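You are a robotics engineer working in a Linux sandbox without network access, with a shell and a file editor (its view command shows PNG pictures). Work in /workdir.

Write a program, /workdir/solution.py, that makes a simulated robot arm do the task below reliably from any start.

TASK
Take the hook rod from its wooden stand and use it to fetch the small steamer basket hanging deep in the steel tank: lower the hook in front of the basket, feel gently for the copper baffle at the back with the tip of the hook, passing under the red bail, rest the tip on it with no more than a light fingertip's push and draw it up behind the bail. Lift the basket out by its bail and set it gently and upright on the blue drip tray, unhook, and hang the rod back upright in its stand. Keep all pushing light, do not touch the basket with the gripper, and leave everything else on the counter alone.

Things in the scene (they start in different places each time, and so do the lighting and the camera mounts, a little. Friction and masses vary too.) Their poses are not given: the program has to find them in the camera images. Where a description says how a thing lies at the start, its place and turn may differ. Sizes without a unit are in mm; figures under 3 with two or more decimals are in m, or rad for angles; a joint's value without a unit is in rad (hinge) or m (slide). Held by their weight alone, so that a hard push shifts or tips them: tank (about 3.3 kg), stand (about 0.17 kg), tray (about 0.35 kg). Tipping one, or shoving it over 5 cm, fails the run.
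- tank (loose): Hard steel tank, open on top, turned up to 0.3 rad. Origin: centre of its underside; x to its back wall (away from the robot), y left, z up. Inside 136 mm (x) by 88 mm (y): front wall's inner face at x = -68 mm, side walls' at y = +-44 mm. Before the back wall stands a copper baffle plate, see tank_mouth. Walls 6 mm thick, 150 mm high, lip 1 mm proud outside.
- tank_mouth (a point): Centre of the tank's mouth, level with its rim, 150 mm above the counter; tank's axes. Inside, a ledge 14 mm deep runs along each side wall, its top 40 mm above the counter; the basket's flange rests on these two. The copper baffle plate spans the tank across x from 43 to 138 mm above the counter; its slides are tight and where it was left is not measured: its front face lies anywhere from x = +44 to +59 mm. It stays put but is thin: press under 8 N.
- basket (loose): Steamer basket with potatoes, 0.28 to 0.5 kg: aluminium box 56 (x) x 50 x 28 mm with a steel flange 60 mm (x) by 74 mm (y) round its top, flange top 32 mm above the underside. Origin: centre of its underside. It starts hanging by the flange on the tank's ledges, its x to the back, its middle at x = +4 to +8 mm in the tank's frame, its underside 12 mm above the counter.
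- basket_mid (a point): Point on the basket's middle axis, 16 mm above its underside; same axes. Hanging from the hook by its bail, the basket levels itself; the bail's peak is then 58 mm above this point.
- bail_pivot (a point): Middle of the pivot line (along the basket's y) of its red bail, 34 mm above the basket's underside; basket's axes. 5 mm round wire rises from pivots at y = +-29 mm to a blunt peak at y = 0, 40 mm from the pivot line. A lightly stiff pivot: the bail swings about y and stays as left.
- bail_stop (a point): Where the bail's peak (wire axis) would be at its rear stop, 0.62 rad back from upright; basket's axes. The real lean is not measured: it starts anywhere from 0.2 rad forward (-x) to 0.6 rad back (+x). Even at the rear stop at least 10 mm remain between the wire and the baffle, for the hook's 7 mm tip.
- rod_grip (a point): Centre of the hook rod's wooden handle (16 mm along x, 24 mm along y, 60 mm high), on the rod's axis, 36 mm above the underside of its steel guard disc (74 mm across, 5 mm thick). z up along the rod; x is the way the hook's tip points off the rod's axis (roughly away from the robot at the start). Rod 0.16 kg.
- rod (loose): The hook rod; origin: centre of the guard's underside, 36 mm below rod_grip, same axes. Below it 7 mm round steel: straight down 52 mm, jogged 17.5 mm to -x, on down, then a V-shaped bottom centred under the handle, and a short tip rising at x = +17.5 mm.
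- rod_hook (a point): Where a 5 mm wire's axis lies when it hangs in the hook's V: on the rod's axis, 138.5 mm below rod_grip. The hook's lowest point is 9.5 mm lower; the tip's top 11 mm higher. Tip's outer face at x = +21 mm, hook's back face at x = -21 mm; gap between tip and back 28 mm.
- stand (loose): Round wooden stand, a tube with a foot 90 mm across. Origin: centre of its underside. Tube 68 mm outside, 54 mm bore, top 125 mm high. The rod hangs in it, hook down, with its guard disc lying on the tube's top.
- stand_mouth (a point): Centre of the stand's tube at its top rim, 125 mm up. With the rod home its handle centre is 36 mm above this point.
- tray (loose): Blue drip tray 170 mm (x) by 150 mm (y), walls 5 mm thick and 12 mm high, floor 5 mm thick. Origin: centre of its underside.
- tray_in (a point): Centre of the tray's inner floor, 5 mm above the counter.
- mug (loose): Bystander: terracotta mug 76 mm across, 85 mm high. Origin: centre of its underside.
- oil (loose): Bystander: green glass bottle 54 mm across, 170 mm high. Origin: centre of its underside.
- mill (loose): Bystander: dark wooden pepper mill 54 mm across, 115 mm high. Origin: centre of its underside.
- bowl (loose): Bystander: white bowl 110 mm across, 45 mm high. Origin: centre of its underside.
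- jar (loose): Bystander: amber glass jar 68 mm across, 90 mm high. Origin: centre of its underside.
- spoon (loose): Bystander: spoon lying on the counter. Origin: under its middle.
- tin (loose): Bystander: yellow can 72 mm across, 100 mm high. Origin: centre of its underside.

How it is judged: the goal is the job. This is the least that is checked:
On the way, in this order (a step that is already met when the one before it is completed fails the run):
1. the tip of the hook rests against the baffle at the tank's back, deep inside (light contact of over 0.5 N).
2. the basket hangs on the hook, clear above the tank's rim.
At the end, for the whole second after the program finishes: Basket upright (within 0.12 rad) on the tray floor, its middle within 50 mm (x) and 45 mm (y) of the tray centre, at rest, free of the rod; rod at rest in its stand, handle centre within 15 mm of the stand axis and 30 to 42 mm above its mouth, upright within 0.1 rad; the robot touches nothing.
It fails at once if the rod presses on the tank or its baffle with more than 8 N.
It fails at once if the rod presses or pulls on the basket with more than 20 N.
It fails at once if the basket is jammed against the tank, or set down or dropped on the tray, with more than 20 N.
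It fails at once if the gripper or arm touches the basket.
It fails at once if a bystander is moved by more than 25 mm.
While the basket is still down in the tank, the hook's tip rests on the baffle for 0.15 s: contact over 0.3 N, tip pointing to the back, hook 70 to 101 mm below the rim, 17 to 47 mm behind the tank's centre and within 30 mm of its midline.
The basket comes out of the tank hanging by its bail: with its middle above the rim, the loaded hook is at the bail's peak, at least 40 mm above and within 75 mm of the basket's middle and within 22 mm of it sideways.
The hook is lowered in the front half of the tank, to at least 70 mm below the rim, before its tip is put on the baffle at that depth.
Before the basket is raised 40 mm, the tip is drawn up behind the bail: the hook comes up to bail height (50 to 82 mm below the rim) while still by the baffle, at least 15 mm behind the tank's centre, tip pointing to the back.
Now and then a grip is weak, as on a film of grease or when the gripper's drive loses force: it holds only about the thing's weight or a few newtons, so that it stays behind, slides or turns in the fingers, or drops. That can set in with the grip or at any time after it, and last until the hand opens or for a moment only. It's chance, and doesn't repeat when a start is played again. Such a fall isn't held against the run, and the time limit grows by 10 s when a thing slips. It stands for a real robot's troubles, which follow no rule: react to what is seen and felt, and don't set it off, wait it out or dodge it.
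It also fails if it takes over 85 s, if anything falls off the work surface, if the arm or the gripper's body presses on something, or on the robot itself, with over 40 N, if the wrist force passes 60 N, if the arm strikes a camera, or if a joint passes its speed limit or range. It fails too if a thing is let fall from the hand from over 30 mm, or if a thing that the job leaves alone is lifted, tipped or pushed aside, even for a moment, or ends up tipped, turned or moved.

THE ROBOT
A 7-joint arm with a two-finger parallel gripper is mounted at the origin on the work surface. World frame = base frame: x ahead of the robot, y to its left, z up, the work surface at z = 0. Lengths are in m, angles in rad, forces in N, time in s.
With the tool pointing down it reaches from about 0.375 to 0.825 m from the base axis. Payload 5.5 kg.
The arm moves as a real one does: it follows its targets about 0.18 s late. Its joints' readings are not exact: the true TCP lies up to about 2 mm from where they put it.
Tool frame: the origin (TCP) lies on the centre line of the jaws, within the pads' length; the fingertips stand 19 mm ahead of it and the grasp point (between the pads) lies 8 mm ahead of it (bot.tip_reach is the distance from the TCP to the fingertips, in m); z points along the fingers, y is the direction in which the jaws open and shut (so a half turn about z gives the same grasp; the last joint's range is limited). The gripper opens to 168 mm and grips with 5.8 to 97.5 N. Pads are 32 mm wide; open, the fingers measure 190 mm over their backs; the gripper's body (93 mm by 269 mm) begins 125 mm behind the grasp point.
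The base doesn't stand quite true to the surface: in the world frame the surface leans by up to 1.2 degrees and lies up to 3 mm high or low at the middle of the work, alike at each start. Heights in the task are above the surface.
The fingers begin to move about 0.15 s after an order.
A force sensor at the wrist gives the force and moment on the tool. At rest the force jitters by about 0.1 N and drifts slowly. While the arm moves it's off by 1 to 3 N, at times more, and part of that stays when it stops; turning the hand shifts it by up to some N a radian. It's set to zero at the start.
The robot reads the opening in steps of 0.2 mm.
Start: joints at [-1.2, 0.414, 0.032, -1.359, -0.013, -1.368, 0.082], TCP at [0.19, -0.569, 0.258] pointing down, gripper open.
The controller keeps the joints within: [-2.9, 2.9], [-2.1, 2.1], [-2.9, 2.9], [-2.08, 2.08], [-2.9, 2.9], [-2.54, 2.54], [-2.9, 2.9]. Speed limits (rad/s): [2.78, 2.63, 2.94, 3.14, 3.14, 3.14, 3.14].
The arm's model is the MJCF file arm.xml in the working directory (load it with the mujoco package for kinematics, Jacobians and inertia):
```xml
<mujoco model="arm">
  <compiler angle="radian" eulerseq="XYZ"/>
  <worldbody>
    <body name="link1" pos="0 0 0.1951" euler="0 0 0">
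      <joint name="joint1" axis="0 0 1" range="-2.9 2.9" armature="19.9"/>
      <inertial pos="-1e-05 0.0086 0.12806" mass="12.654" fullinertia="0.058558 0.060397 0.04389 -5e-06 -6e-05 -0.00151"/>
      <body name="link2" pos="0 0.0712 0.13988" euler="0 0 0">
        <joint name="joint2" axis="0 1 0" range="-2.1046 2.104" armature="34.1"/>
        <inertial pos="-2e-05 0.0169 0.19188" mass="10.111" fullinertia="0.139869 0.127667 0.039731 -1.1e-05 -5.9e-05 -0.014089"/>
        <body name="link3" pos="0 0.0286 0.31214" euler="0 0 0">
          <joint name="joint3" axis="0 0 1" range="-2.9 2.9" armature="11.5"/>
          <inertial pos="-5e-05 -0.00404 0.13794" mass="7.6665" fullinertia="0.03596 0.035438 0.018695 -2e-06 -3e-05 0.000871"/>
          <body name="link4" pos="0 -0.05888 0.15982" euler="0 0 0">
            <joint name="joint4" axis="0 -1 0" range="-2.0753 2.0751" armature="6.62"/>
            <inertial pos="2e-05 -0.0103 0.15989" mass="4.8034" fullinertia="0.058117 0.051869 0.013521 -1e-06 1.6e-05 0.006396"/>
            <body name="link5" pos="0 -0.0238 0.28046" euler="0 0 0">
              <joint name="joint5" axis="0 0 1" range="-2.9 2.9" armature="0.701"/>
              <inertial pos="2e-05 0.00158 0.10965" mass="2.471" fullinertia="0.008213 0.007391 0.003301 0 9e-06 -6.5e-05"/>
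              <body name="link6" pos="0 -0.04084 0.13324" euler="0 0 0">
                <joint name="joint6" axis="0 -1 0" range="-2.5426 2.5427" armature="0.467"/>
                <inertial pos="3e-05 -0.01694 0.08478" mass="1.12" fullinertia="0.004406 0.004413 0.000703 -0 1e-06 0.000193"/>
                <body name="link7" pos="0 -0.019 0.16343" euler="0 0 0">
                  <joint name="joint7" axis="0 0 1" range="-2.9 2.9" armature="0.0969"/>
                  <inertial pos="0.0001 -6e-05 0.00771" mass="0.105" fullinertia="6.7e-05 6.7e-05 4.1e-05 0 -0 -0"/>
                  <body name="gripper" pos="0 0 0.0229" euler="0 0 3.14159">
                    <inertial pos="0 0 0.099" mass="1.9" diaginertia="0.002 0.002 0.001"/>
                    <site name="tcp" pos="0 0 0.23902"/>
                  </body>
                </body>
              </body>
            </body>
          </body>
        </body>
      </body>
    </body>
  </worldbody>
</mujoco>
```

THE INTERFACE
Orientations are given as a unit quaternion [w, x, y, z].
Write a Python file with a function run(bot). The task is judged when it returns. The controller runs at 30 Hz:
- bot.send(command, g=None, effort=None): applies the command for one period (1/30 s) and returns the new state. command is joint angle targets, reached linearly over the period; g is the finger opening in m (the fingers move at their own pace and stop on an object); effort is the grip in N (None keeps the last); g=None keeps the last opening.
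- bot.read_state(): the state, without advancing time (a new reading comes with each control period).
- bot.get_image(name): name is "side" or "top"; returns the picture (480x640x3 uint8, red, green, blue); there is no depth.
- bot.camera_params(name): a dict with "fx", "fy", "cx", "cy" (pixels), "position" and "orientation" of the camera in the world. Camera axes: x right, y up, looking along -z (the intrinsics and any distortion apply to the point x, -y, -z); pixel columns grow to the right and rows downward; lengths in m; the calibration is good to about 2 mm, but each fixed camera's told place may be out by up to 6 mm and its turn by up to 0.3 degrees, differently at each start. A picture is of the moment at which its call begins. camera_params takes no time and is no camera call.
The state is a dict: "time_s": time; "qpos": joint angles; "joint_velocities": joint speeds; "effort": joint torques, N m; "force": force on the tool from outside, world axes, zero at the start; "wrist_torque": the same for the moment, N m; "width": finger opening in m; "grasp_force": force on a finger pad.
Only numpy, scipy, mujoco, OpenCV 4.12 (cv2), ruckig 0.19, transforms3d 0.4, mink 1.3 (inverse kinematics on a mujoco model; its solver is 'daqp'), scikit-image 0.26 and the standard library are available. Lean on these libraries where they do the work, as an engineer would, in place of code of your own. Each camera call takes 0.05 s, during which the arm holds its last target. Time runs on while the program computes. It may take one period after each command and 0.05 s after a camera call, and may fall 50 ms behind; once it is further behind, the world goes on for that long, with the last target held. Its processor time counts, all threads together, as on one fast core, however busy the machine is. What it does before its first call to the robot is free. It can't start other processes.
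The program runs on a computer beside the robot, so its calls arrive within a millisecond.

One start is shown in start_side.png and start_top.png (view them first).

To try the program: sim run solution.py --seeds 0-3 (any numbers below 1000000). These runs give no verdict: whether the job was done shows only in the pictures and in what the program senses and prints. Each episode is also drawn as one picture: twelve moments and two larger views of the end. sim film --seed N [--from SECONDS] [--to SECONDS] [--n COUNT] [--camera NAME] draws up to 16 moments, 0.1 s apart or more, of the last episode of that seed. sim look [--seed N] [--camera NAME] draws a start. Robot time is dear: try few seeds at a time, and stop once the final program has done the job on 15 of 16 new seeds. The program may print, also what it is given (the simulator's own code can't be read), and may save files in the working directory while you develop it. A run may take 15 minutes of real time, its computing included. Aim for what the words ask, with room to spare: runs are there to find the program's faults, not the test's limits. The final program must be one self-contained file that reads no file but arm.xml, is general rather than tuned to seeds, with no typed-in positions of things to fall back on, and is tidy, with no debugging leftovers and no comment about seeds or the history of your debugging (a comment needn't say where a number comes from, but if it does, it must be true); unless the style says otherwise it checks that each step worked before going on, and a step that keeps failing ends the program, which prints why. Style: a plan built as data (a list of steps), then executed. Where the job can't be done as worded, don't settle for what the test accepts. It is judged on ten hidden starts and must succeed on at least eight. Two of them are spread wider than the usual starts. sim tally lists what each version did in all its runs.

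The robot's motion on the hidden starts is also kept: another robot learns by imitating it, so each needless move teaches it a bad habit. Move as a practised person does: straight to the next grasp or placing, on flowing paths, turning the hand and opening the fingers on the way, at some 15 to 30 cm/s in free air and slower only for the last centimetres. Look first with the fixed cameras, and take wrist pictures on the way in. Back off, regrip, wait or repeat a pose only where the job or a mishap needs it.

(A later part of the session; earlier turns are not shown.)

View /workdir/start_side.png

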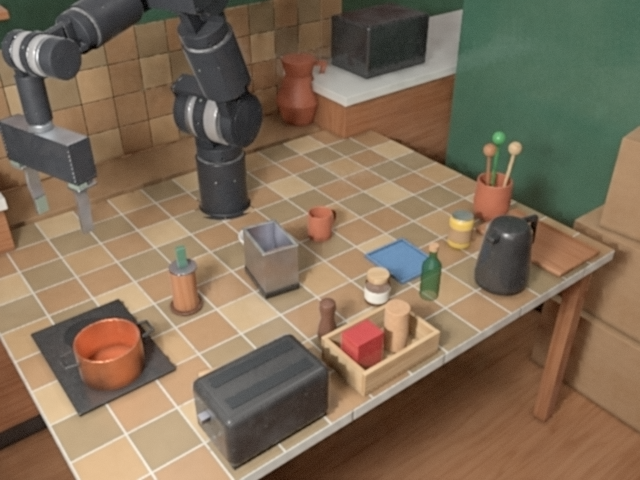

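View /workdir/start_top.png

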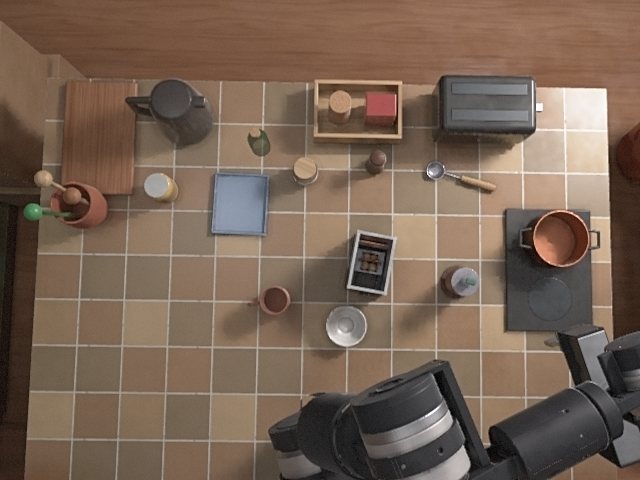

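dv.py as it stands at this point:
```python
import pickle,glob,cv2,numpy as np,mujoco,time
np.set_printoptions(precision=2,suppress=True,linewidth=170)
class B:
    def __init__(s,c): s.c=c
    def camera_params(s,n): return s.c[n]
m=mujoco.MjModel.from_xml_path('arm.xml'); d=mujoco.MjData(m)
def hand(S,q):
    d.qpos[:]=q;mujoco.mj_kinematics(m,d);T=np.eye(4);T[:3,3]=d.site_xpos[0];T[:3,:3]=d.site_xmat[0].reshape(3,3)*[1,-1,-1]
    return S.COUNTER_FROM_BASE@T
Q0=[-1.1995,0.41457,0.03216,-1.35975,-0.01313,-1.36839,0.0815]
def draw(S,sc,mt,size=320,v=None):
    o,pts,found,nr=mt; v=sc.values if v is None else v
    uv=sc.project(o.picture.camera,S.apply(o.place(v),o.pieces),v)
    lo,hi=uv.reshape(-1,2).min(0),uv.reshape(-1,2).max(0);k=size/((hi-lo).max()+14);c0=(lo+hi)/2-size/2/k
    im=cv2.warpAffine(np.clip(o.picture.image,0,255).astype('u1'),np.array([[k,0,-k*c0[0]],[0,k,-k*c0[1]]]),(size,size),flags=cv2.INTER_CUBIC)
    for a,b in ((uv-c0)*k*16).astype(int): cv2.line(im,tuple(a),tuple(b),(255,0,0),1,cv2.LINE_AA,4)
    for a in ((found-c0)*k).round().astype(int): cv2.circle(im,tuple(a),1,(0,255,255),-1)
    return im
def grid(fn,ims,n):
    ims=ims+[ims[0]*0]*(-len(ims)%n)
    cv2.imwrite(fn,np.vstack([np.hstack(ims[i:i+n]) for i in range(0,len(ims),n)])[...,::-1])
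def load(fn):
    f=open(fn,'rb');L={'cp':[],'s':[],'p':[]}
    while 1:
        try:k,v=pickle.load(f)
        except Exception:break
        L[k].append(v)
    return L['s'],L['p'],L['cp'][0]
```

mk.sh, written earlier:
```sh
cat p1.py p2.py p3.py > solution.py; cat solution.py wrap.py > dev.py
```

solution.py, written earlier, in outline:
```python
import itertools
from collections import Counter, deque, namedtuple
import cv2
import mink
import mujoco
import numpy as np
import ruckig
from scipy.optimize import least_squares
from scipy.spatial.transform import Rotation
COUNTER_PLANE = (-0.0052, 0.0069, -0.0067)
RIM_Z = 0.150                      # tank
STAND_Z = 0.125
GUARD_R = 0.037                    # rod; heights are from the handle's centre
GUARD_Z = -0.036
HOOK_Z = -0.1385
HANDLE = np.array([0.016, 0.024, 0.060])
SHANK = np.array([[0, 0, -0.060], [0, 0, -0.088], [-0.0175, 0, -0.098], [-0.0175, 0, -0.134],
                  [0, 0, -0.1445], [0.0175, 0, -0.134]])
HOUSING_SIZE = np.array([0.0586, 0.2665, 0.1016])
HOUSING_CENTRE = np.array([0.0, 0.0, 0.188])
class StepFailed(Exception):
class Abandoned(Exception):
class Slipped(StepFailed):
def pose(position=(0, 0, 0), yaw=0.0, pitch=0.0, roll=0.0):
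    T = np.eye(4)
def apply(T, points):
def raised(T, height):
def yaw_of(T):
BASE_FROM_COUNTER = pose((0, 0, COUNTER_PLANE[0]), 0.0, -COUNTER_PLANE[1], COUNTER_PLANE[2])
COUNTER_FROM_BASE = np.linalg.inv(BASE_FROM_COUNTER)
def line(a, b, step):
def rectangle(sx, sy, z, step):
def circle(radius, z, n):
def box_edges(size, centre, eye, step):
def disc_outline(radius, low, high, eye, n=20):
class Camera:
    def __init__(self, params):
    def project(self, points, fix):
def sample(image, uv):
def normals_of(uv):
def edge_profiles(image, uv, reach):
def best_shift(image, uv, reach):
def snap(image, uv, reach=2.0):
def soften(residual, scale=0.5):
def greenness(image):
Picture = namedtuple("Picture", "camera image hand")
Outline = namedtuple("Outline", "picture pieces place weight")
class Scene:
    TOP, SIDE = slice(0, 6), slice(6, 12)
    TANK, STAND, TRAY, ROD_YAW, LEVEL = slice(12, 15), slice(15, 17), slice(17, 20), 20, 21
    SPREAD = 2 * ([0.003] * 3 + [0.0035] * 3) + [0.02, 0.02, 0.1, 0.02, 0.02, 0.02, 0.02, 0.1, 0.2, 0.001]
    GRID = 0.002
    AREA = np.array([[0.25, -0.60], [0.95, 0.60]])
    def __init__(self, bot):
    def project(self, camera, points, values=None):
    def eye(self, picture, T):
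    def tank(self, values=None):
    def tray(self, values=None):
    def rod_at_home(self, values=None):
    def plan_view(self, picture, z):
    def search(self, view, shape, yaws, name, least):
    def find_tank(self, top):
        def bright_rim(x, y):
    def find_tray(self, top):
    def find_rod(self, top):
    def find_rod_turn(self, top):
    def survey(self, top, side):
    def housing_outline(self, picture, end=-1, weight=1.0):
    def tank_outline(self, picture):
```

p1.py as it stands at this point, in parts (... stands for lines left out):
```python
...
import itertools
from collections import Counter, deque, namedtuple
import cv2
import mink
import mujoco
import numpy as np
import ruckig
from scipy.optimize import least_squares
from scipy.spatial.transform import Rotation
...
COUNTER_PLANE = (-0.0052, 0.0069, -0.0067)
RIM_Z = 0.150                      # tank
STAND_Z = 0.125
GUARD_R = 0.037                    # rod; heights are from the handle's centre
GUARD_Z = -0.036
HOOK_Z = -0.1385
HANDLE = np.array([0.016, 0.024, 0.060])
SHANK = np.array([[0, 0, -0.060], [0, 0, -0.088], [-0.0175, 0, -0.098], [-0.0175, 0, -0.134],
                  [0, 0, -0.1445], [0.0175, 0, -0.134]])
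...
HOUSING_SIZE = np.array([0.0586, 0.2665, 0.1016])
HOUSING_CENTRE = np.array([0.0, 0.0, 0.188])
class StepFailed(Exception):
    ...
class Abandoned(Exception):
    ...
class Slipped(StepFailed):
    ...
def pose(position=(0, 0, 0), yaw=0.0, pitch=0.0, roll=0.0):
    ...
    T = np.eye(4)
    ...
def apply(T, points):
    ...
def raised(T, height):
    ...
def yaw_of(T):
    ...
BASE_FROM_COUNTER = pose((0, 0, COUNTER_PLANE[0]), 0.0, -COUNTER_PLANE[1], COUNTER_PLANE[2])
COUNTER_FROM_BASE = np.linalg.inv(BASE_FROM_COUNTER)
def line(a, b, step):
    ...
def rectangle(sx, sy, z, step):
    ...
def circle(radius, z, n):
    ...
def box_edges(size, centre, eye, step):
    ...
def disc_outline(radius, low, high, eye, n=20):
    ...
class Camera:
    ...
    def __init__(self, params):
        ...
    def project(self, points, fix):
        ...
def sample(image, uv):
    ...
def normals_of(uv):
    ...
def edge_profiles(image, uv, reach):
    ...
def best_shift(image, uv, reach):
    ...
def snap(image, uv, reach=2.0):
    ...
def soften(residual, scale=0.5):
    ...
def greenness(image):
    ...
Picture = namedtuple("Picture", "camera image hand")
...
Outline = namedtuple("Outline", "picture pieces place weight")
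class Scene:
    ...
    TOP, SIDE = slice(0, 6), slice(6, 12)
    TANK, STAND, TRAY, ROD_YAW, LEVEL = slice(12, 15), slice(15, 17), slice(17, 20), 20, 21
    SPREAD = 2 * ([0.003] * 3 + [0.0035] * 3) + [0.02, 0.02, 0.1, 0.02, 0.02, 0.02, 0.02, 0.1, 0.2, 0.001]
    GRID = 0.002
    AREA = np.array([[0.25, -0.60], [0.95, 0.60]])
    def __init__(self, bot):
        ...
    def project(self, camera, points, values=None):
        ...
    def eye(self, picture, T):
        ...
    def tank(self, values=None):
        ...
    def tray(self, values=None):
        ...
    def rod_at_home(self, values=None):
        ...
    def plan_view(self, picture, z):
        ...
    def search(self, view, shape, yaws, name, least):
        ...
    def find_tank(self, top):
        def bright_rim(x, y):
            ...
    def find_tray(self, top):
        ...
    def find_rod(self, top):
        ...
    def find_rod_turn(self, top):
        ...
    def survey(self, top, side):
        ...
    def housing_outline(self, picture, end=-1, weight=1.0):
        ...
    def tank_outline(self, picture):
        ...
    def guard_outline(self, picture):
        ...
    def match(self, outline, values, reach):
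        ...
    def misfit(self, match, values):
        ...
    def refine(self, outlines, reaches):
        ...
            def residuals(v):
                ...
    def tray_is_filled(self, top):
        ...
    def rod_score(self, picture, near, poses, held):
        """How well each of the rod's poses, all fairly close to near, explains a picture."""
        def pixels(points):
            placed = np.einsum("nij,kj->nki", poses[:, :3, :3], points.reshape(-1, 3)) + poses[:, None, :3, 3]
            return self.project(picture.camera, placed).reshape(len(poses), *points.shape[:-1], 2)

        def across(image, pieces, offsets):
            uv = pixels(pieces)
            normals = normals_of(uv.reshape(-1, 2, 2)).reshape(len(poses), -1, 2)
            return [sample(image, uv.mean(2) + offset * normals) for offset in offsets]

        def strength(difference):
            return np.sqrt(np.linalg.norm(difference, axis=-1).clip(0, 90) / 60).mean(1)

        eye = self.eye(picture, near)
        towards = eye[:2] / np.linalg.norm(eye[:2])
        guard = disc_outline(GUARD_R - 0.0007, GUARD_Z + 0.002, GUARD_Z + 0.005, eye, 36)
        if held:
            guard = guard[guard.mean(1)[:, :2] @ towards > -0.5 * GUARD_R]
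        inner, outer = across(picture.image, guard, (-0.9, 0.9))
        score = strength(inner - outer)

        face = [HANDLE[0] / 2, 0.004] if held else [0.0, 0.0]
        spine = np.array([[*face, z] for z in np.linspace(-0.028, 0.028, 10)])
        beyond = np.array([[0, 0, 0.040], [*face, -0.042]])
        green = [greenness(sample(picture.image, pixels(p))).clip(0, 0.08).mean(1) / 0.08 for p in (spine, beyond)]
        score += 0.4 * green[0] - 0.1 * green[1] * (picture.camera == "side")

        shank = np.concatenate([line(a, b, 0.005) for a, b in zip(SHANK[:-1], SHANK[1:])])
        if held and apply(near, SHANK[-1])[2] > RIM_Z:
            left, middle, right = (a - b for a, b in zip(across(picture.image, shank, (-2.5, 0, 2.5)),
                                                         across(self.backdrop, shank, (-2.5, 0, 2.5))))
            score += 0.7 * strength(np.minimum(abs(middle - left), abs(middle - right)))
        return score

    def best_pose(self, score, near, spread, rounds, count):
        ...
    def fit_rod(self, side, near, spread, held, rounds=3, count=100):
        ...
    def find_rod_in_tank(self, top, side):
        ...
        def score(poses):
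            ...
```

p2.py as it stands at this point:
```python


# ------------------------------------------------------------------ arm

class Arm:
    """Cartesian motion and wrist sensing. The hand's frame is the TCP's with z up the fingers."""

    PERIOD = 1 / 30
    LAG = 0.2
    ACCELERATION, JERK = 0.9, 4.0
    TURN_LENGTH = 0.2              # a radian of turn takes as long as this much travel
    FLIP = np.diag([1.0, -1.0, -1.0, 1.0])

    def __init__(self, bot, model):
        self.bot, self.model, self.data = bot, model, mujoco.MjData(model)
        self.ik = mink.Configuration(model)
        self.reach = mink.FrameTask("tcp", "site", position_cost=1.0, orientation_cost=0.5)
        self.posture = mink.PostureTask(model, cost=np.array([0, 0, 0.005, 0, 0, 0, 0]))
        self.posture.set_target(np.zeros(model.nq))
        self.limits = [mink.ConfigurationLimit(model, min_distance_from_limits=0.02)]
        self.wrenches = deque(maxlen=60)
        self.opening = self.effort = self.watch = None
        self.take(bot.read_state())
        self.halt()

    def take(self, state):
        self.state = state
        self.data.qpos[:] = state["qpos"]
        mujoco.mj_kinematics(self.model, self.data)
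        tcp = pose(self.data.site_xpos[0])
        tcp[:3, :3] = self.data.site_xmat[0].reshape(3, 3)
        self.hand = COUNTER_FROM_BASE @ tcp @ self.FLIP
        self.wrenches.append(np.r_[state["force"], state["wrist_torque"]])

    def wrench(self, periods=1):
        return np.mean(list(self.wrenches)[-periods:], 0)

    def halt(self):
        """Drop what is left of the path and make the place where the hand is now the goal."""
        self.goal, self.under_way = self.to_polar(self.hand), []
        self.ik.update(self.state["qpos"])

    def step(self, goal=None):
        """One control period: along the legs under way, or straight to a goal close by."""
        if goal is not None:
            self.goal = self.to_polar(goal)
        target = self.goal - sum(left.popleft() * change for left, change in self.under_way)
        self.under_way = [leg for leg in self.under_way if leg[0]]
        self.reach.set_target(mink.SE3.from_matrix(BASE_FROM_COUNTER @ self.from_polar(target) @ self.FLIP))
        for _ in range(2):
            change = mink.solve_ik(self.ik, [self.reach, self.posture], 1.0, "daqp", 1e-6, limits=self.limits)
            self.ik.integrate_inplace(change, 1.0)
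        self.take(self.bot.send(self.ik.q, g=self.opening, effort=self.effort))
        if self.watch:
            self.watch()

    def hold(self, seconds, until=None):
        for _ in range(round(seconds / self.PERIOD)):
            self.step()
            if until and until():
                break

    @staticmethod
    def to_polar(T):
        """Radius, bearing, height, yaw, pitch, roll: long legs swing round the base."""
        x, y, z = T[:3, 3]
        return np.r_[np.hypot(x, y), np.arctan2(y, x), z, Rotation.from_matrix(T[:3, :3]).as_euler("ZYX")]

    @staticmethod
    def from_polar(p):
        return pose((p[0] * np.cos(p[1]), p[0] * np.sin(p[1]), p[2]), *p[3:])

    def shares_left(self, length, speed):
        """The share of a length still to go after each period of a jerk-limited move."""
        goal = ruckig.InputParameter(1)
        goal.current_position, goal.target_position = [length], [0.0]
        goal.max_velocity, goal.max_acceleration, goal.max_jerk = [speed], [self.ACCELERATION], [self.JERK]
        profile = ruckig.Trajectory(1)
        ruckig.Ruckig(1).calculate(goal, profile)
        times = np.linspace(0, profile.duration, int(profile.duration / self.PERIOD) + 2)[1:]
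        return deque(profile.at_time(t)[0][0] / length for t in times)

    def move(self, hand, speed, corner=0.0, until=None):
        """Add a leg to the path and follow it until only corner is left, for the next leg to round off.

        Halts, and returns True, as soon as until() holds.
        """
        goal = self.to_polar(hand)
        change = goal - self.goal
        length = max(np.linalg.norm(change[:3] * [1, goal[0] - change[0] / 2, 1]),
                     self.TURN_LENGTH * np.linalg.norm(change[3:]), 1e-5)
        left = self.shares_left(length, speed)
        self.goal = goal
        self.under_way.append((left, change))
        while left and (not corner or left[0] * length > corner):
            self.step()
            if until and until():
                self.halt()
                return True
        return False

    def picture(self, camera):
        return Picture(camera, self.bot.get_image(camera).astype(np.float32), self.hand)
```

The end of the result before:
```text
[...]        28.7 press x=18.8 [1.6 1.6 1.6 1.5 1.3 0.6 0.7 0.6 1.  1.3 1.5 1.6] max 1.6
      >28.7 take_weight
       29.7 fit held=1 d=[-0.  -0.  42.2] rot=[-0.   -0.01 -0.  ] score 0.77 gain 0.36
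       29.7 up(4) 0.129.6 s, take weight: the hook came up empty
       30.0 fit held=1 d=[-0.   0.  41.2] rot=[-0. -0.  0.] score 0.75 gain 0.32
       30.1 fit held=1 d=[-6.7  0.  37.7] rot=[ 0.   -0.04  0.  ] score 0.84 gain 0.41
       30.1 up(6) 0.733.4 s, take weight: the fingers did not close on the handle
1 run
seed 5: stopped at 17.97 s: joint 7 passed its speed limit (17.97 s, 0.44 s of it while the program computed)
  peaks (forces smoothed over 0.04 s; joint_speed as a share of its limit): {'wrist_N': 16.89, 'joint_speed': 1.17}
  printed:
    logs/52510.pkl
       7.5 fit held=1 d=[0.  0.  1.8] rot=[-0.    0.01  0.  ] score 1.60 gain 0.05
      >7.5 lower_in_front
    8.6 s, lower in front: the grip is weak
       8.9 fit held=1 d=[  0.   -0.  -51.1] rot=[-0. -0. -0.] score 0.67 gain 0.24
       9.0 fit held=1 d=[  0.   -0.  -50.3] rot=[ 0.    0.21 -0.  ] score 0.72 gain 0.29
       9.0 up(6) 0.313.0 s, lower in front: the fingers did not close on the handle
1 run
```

```bash
cd /workdir; cp logs/81132.pkl keep/e3.pkl; cp logs/81621.pkl keep/e4.pkl; cp logs/52510.pkl keep/e5.pkl; cp logs/94726.pkl keep/e2.pkl; cp logs/16643.pkl keep/e1.pkl; cat > v3.py <<'E'
from dv import *
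import solution as S,sys,itertools
ims=[]
for f in sys.argv[1:]:
  log,pics,cp=load(f);sc=S.Scene(B(cp));P=[S.Picture(n,im.astype('f4'),hand(S,st['qpos'])) for n,st,im in pics]
  sc.survey(*P[:2]);sc.refine([sc.housing_outline(p) for p in P[2:4]],(2,0))
  print(f)
  for s in log[-14::2]: print(round(s['time_s'],2),s['qc'],s['qpos'],s['force'],hand(S,s['qpos'])[:3,3]*1e3)
  for p,(n,st,_) in list(zip(P,pics))[5:]:
    k=4;c0=sc.project(p.camera,S.apply(sc.tank(),[0,0,.17]))-[40,45]
    im=cv2.warpAffine(p.image.astype('u1'),np.array([[k,0,-k*c0[0]],[0,k,-k*c0[1]]]),(320,320),flags=cv2.INTER_CUBIC)
    cv2.putText(im,'%s %.1f'%(f[5:7],st['time_s']),(5,20),0,.7,(255,255,255),2)
    ims.append(im)
grid('z.png',ims,6)
E
python v3.py keep/e[345].pkl
```

View /workdir/z.png

```text
keep/e3.pkl
19.02 [ 0.02 -0.08  0.   -1.99  0.05 -0.91 -0.06] [-0.1   0.01 -0.   -1.86  0.07 -1.03 -0.17] [ 0.04 -0.3   0.37] [500.06 -68.55 269.18]
19.09 [ 0.07 -0.12  0.   -2.04  0.04 -0.87 -0.  ] [-0.06 -0.02 -0.   -1.91  0.07 -0.98 -0.13] [-0.69 -0.33 -1.71] [495.82 -48.6  267.78]
19.16 [ 0.32 -0.13 -0.18 -2.06 -0.03 -0.82  0.11] [-0.01 -0.06 -0.   -1.96  0.06 -0.94 -0.08] [ 1.1  -0.73 -1.97] [490.77 -29.79 266.42]
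19.23 [ 0.75 -0.12 -0.49 -2.06 -0.14 -0.79  0.28] [ 0.06 -0.09 -0.02 -2.    0.04 -0.9  -0.02] [-0.98  1.27 -1.85] [485.78 -11.45 265.81]
19.29 [ 0.14  0.05 -0.11 -2.06  0.18 -0.64 -0.1 ] [ 0.21 -0.11 -0.12 -2.03 -0.01 -0.86  0.08] [ 1.1  25.46 -1.91] [480.62  -3.9  266.96]
19.36 [ 1.92 -0.06 -1.37 -2.06 -0.32 -0.72  0.69] [ 0.4  -0.11 -0.29 -2.04 -0.05 -0.8   0.14] [-3.17 22.52 -2.8 ] [478.96  -9.5  264.39]
19.43 [ 1.68  0.02 -1.26 -2.06 -0.13 -0.66  0.48] [ 0.58 -0.1  -0.48 -2.05 -0.13 -0.76  0.33] [-0.26 -3.48 -2.14] [480.16 -43.39 260.57]
keep/e4.pkl
37.73 [-0.2  -0.03  0.   -1.95  0.07 -0.91  0.03] [-0.3   0.07 -0.   -1.8   0.07 -1.04 -0.07] [2.68 1.33 0.86] [ 498.78 -173.74  265.03]
37.8 [-0.15 -0.07  0.   -2.    0.06 -0.86  0.08] [-0.27  0.04 -0.   -1.86  0.07 -0.99 -0.03] [ 1.16 -0.18  0.77] [ 497.87 -153.99  263.  ]
37.87 [-0.1  -0.1  -0.   -2.06  0.04 -0.81  0.13] [-0.23 -0.   -0.   -1.91  0.07 -0.94  0.01] [-1.85 -0.08  0.68] [ 496.39 -133.59  260.87]
37.93 [ 0.31 -0.08 -0.32 -2.06 -0.04 -0.75  0.27] [-0.18 -0.04 -0.   -1.96  0.07 -0.89  0.05] [-0.73 -0.63 -0.62] [ 493.97 -114.19  258.79]
38.0 [ 0.91 -0.07 -0.77 -2.06 -0.17 -0.7   0.5 ] [-0.09 -0.07 -0.05 -2.01  0.04 -0.84  0.12] [ 2.21  9.56 -1.79] [491.39 -97.97 258.14]
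38.07 [ 1.98  0.01 -1.61 -2.06 -0.27 -0.53  0.81] [ 0.09 -0.08 -0.2  -2.03 -0.01 -0.79  0.22] [-10.89 -20.16  10.17] [ 486.38 -102.13  258.42]
38.13 [-0.83 -0.66  0.11 -2.06  2.75 -0.96 -2.46] [ 0.27 -0.04 -0.4  -2.04 -0.   -0.7   0.28] [ 9.64 22.25 -4.16] [ 493.98 -111.04  249.99]
keep/e5.pkl
17.51 [-0.06  0.83  0.   -0.71 -0.05 -1.88  0.07] [-0.13  0.69  0.   -0.93 -0.05 -1.72  0.  ] [-0.19 -1.72  1.57] [ 619.73 -147.85  267.72]
17.57 [-0.03  0.9   0.   -0.6  -0.05 -1.95  0.1 ] [-0.11  0.74  0.   -0.85 -0.05 -1.78  0.03] [-1.79 -1.81  1.1 ] [ 629.76 -131.1   265.89]
17.64 [-0.01  0.97  0.   -0.47 -0.04 -2.03  0.12] [-0.08  0.79  0.   -0.76 -0.05 -1.84  0.05] [-1.54 -0.97  0.15] [ 639.32 -114.33  264.34]
17.71 [ 0.01  1.07  0.   -0.3  -0.04 -2.14  0.14] [-0.05  0.85  0.   -0.66 -0.05 -1.91  0.08] [ 0.38 -1.06 -2.66] [648.43 -97.59 263.23]
17.77 [ 0.04  1.13 -0.   -0.19 -0.02 -2.21  0.17] [-0.03  0.92  0.   -0.54 -0.04 -1.99  0.1 ] [ 0.29  1.1  -4.33] [657.09 -79.93 262.96]
17.84 [ 0.03  1.19  0.01 -0.08  0.02 -2.3   0.24] [-0.    1.01  0.   -0.39 -0.04 -2.08  0.13] [ 1.35 -2.35  3.44] [666.5  -61.12 261.77]
17.91 [-0.16  1.15  0.15 -0.57  0.44 -2.49  0.8 ] [ 0.02  1.08  0.   -0.27 -0.02 -2.16  0.17] [14.13 -4.91  5.17] [668.65 -39.76 252.64]
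```

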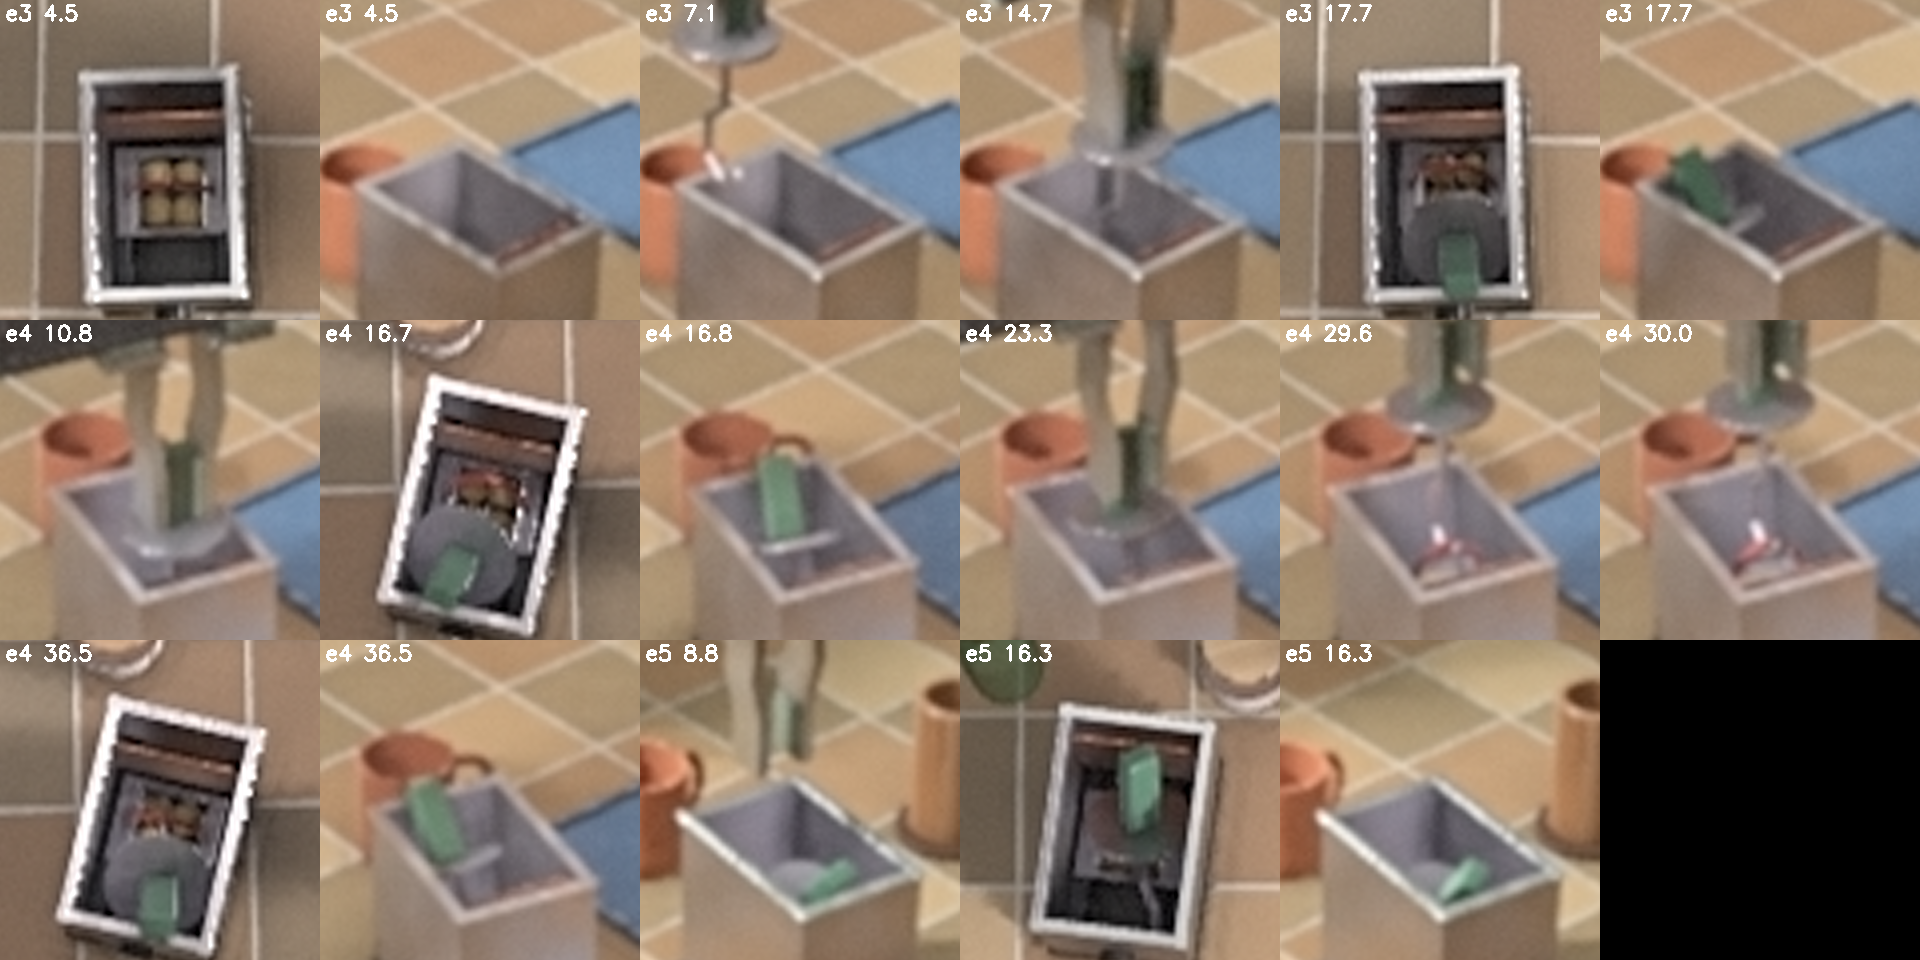

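```bash
cd /workdir; python - <<'E'
s=open('p1.py').read()
s=s.replace('''        score = strength(inner - outer)
''','''        edge = inner - outer
        if held and np.linalg.norm(near[:2, 3] - self.values[self.STAND]) > 0.06:
            inner, outer = across(self.backdrop, guard, (-0.9, 0.9))      # edges that were there before do not count
            edge = np.minimum(abs(edge), abs(edge - (inner - outer)))
        score = strength(edge)
''')
open('p1.py','w').write(s)
s=open('p2.py').read()
s=s.replace("self.limits = [mink.ConfigurationLimit(model, min_distance_from_limits=0.02)]","""self.limits = [mink.ConfigurationLimit(model, min_distance_from_limits=0.02),
                       mink.VelocityLimit(model, {model.joint(j).name: self.JOINT_SPEED for j in range(model.njnt)})]""")
s=s.replace('''            change = mink.solve_ik(self.ik, [self.reach, self.posture], 1.0, "daqp", 1e-6, limits=self.limits)
            self.ik.integrate_inplace(change, 1.0)''','''            rates = mink.solve_ik(self.ik, [self.reach, self.posture], self.PERIOD / 2, "daqp", 1e-4, limits=self.limits)
            self.ik.integrate_inplace(rates, self.PERIOD / 2)''')
s=s.replace("    TURN_LENGTH","    JOINT_SPEED = 1.5\n    TURN_LENGTH",1).replace("[0, 0, 0.005, 0, 0, 0, 0]","[0, 0, 0.1, 0, 0, 0, 0]")
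open('p2.py','w').write(s)
E
sh mk.sh; cat > t5.py <<'E'
from dv import *
import solution as S,inspect,textwrap,sys
from multiprocessing import Pool
cases=pickle.load(open('cases.pkl','rb'))
T_=[(sc,P[5],r) for sc,r,P in cases]
for f,idx,dz in (('e4',5,0),('e4',8,-.018),('e1',-8,-.031),('e1',-7,-.002),('e2',8,-.02)):
  log,pics,cp=load('keep/%s.pkl'%f);sc=S.Scene(B(cp));P=[S.Picture(n,im.astype('f4'),hand(S,st['qpos'])) for n,st,im in pics]
  sc.survey(*P[:2]);sc.refine([sc.housing_outline(p) for p in P[2:4]],(2,0));print(f,[round(p[1]['time_s'],1) for p in pics],pics[idx][1]['time_s'])
  T_.append((sc,P[idx],S.pose((0,0,.006+dz))))
src=textwrap.dedent(inspect.getsource(S.Scene.rod_score))
V={'base':[],'noback':[('> 0.06','> 6')],'green':[('0.4 * green[0] - 0.1','0.8 * green[0] - 0.2')],'green2':[('0.4 * green[0] - 0.1','0.7 * green[0] - 0.1'),('clip(0, 0.08).mean(1) / 0.08','clip(0, 0.12).mean(1) / 0.12')]}
def go(k):
    s=src
    for a,b in V[k]: assert a in s; s=s.replace(a,b)
    g=dict(S.__dict__);exec(s,g);S.Scene.rod_score=g['rod_score'];R=[]
    for sc,p,r in T_:
        T=p.hand@r;row=[]
        for off in (0,.02):
          for sp,a in (((0,0,.02,0,0,0),()),((0.004,0,.018,0,.15,0),(6,500))):
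            F,s_,g_=sc.fit_rod(p,T@S.pose((0,0,off)),sp,True,*a);E=np.linalg.inv(T)@F
            row+=[E[2,3]*1e3]+([S.apply(E,[0,0,S.HOOK_Z])[0]*1e3] if a else [])+[g_]
        R.append(row)
    return k,np.array(R)
for k,r in Pool(4).map(go,V): print(k);print(r)
E
python t5.py
```

```text
e4 [0.0, 0.1, 3.5, 3.5, 5.2, 10.8, 16.7, 16.8, 23.3, 29.6, 30.0, 36.5, 36.5] 10.8167
e4 [0.0, 0.1, 3.5, 3.5, 5.2, 10.8, 16.7, 16.8, 23.3, 29.6, 30.0, 36.5, 36.5] 23.3417
e1 [0.0, 0.1, 3.6, 3.6, 4.4, 4.9, 5.0, 6.4, 10.2, 12.7, 23.3, 25.5, 30.5, 34.0, 34.1] 6.4333
e1 [0.0, 0.1, 3.6, 3.6, 4.4, 4.9, 5.0, 6.4, 10.2, 12.7, 23.3, 25.5, 30.5, 34.0, 34.1] 10.15
e2 [0.0, 0.1, 3.1, 3.2, 5.5, 16.6, 16.7, 22.4, 29.3, 31.8, 38.3, 43.0, 43.0] 29.3417
base
[[  1.32   0.05   0.53   3.6    0.06   1.33   0.58   3.89  -1.2    0.59]
 [  0.25   0.    -1.01   1.56   0.01   0.27   0.24  -0.27  -1.34   0.24]
 [  0.55   0.01   0.35   1.29   0.01   0.35   0.65   0.52   1.37   0.65]
 [ -0.22   0.     0.36  -1.42   0.01  -0.21   0.59   0.9   -3.97   0.59]
 [  8.45   0.07   5.75   3.32   0.11   8.55   0.24   5.87   2.59   0.29]
 [ -0.64   0.    -1.8   -5.84   0.02  -0.64   0.3   -1.56  -5.24   0.32]
 [  1.14   0.02   0.84   2.73   0.02   1.15   0.3    1.2    2.94   0.31]
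 [  0.07   0.     0.97 -10.59   0.07   0.07   0.25   1.   -10.7    0.32]
 [ -0.67   0.01  -1.66 -11.13   0.04  -0.76   0.19  -1.41 -11.57   0.21]
 [  8.44   0.02  -1.03  -3.56   0.06   8.52   0.39  -0.97  -3.83   0.42]
 [ -2.09   0.02  -3.37   7.54   0.05  -2.08   0.29  -3.19   7.06   0.31]
 [  7.41   0.2    6.18   1.95   0.2    7.41   0.18   6.37  -0.01   0.18]
 [ 31.61   0.78  30.76   3.6    0.9   31.6    0.56  30.72   3.43   0.68]
 [-19.55   0.41 -19.1    2.96   0.44 -19.45   0.37 -18.96   2.36   0.39]
 [ -0.59   0.01  -1.15   6.76   0.02  -0.59   0.39  -1.09   7.55   0.4 ]]
noback
[[  2.34   0.1    2.53  -0.54   0.1    2.24   0.65   2.52  -0.13   0.65]
 [  0.07   0.    -0.54   5.73   0.01   0.07   0.22  -0.52   4.97   0.23]
 [  0.65   0.01   0.26   3.64   0.02   0.65   0.62   0.36   4.21   0.63]
 [ -0.22   0.     0.71  -1.61   0.01  -0.21   0.55   0.8   -1.58   0.55]
 [  8.55   0.05   2.67 -13.53   0.11   8.55   0.24   2.75 -13.63   0.29]
 [ -0.05   0.    -1.3   -2.42   0.01  -0.06   0.27  -1.05  -2.     0.27]
 [  0.84   0.01   0.79   2.77   0.02   1.05   0.22   1.49   3.62   0.22]
 [  0.43   0.     0.15  -4.84   0.04   0.63   0.23   0.32  -5.8    0.27]
 [ -1.74   0.01  -1.52  -9.73   0.03  -1.76   0.19  -1.61  -9.77   0.21]
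 [  8.39   0.    -1.73  -2.67   0.03   8.58   0.33   8.64 -23.8    0.35]
 [-27.53   0.05 -27.38  42.65   0.12 -27.34   0.3  -26.13  14.36   0.32]
 [-27.55   0.32 -43.96  63.47   0.37 -27.44   0.29 -45.63  60.18   0.29]
 [ 31.6    0.69  30.67   3.61   0.81  31.61   0.55  30.6    3.6    0.68]
 [-28.65   0.57 -28.6  -10.76   0.6  -28.66   0.51 -28.6  -10.72   0.52]
 [ -1.12   0.02  -1.74   8.48   0.05  -1.1    0.47  -1.67   9.79   0.49]]
green
[[  1.33   0.05   3.84  -1.28   0.07   1.33   0.68   4.2    1.95   0.7 ]
 [  0.25   0.    -1.16   2.8    0.02   0.25   0.24  -1.28   2.65   0.25]
 [  0.55   0.01   0.51   2.39   0.01   0.55   0.77   0.52   1.34   0.77]
 [ -0.32   0.     0.2   -1.18   0.01  -0.21   0.71   0.58  -1.01   0.71]
 [  8.34   0.05   2.48 -12.97   0.09   8.54   0.26   2.56 -12.97   0.29]
 [ -0.26   0.    -1.98  -5.76   0.02  -0.15   0.42  -0.15  -9.48   0.44]
 [  1.05   0.02   0.88   4.3    0.03   1.15   0.3    1.11   3.41   0.31]
 [  0.17   0.     1.07 -11.15   0.09   0.15   0.3    1.36 -11.05   0.38]
 [ -0.76   0.02  -1.43 -10.28   0.05  -0.76   0.19  -1.31 -11.21   0.22]
 [  8.42   0.01  -1.01  -3.85   0.06   8.52   0.47  -0.72  -3.58   0.5 ]
 [ -2.08   0.02  -3.21   8.15   0.05  -1.98   0.32  -3.36   7.46   0.34]
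 [  7.41   0.2    6.45   0.62   0.2    7.41   0.18   7.01  -2.03   0.18]
 [ 31.6    0.95  30.6    3.39   1.07  31.61   0.63  30.63   3.49   0.75]
 [-19.39   0.47 -19.04   2.37   0.51 -19.46   0.51 -18.98   2.34   0.55]
 [ -0.59   0.01  -1.25   7.52   0.03  -0.57   0.54  -0.78   6.45   0.55]]
green2
[[  1.32   0.05   0.46   3.91   0.06   1.33   0.58   4.21   1.81   0.59]
 [  0.25   0.    -1.28   2.73   0.01   0.27   0.24  -0.76   1.59   0.24]
 [  0.63   0.01   0.52   1.77   0.01   0.56   0.68   0.75   1.47   0.68]
 [ -0.22   0.     0.75  -3.44   0.01   0.19   0.67   0.85  -3.53   0.68]
 [  8.45   0.07   5.8    2.66   0.11   8.55   0.24   6.32   0.9    0.28]
 [ -0.47   0.    -1.94  -6.52   0.02  -0.45   0.35  -1.79  -5.55   0.37]
 [  1.14   0.02   1.07   3.02   0.02   1.15   0.3    1.12   3.02   0.31]
 [  0.15   0.     0.9  -10.02   0.08   0.15   0.25   1.11 -10.43   0.33]
 [ -0.76   0.01  -1.43  -9.72   0.04  -0.76   0.19  -1.54 -10.48   0.21]
 [  7.54   0.03  -0.78  -4.42   0.08   7.45   0.46  -0.65  -4.45   0.5 ]
 [ -2.07   0.02  -3.52   6.9    0.05  -2.07   0.29  -3.25   6.99   0.31]
 [  7.41   0.2    6.58  -0.64   0.2    7.41   0.18   6.41   0.22   0.18]
 [ 31.6    0.92  31.     3.2    1.01  31.61   0.6   31.09   3.36   0.7 ]
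 [-19.4    0.41 -18.93   1.09   0.45 -19.43   0.4  -18.78   1.34   0.44]
 [ -0.59   0.01  -1.01   5.13   0.01  -0.59   0.47  -0.49   4.35   0.47]]
```

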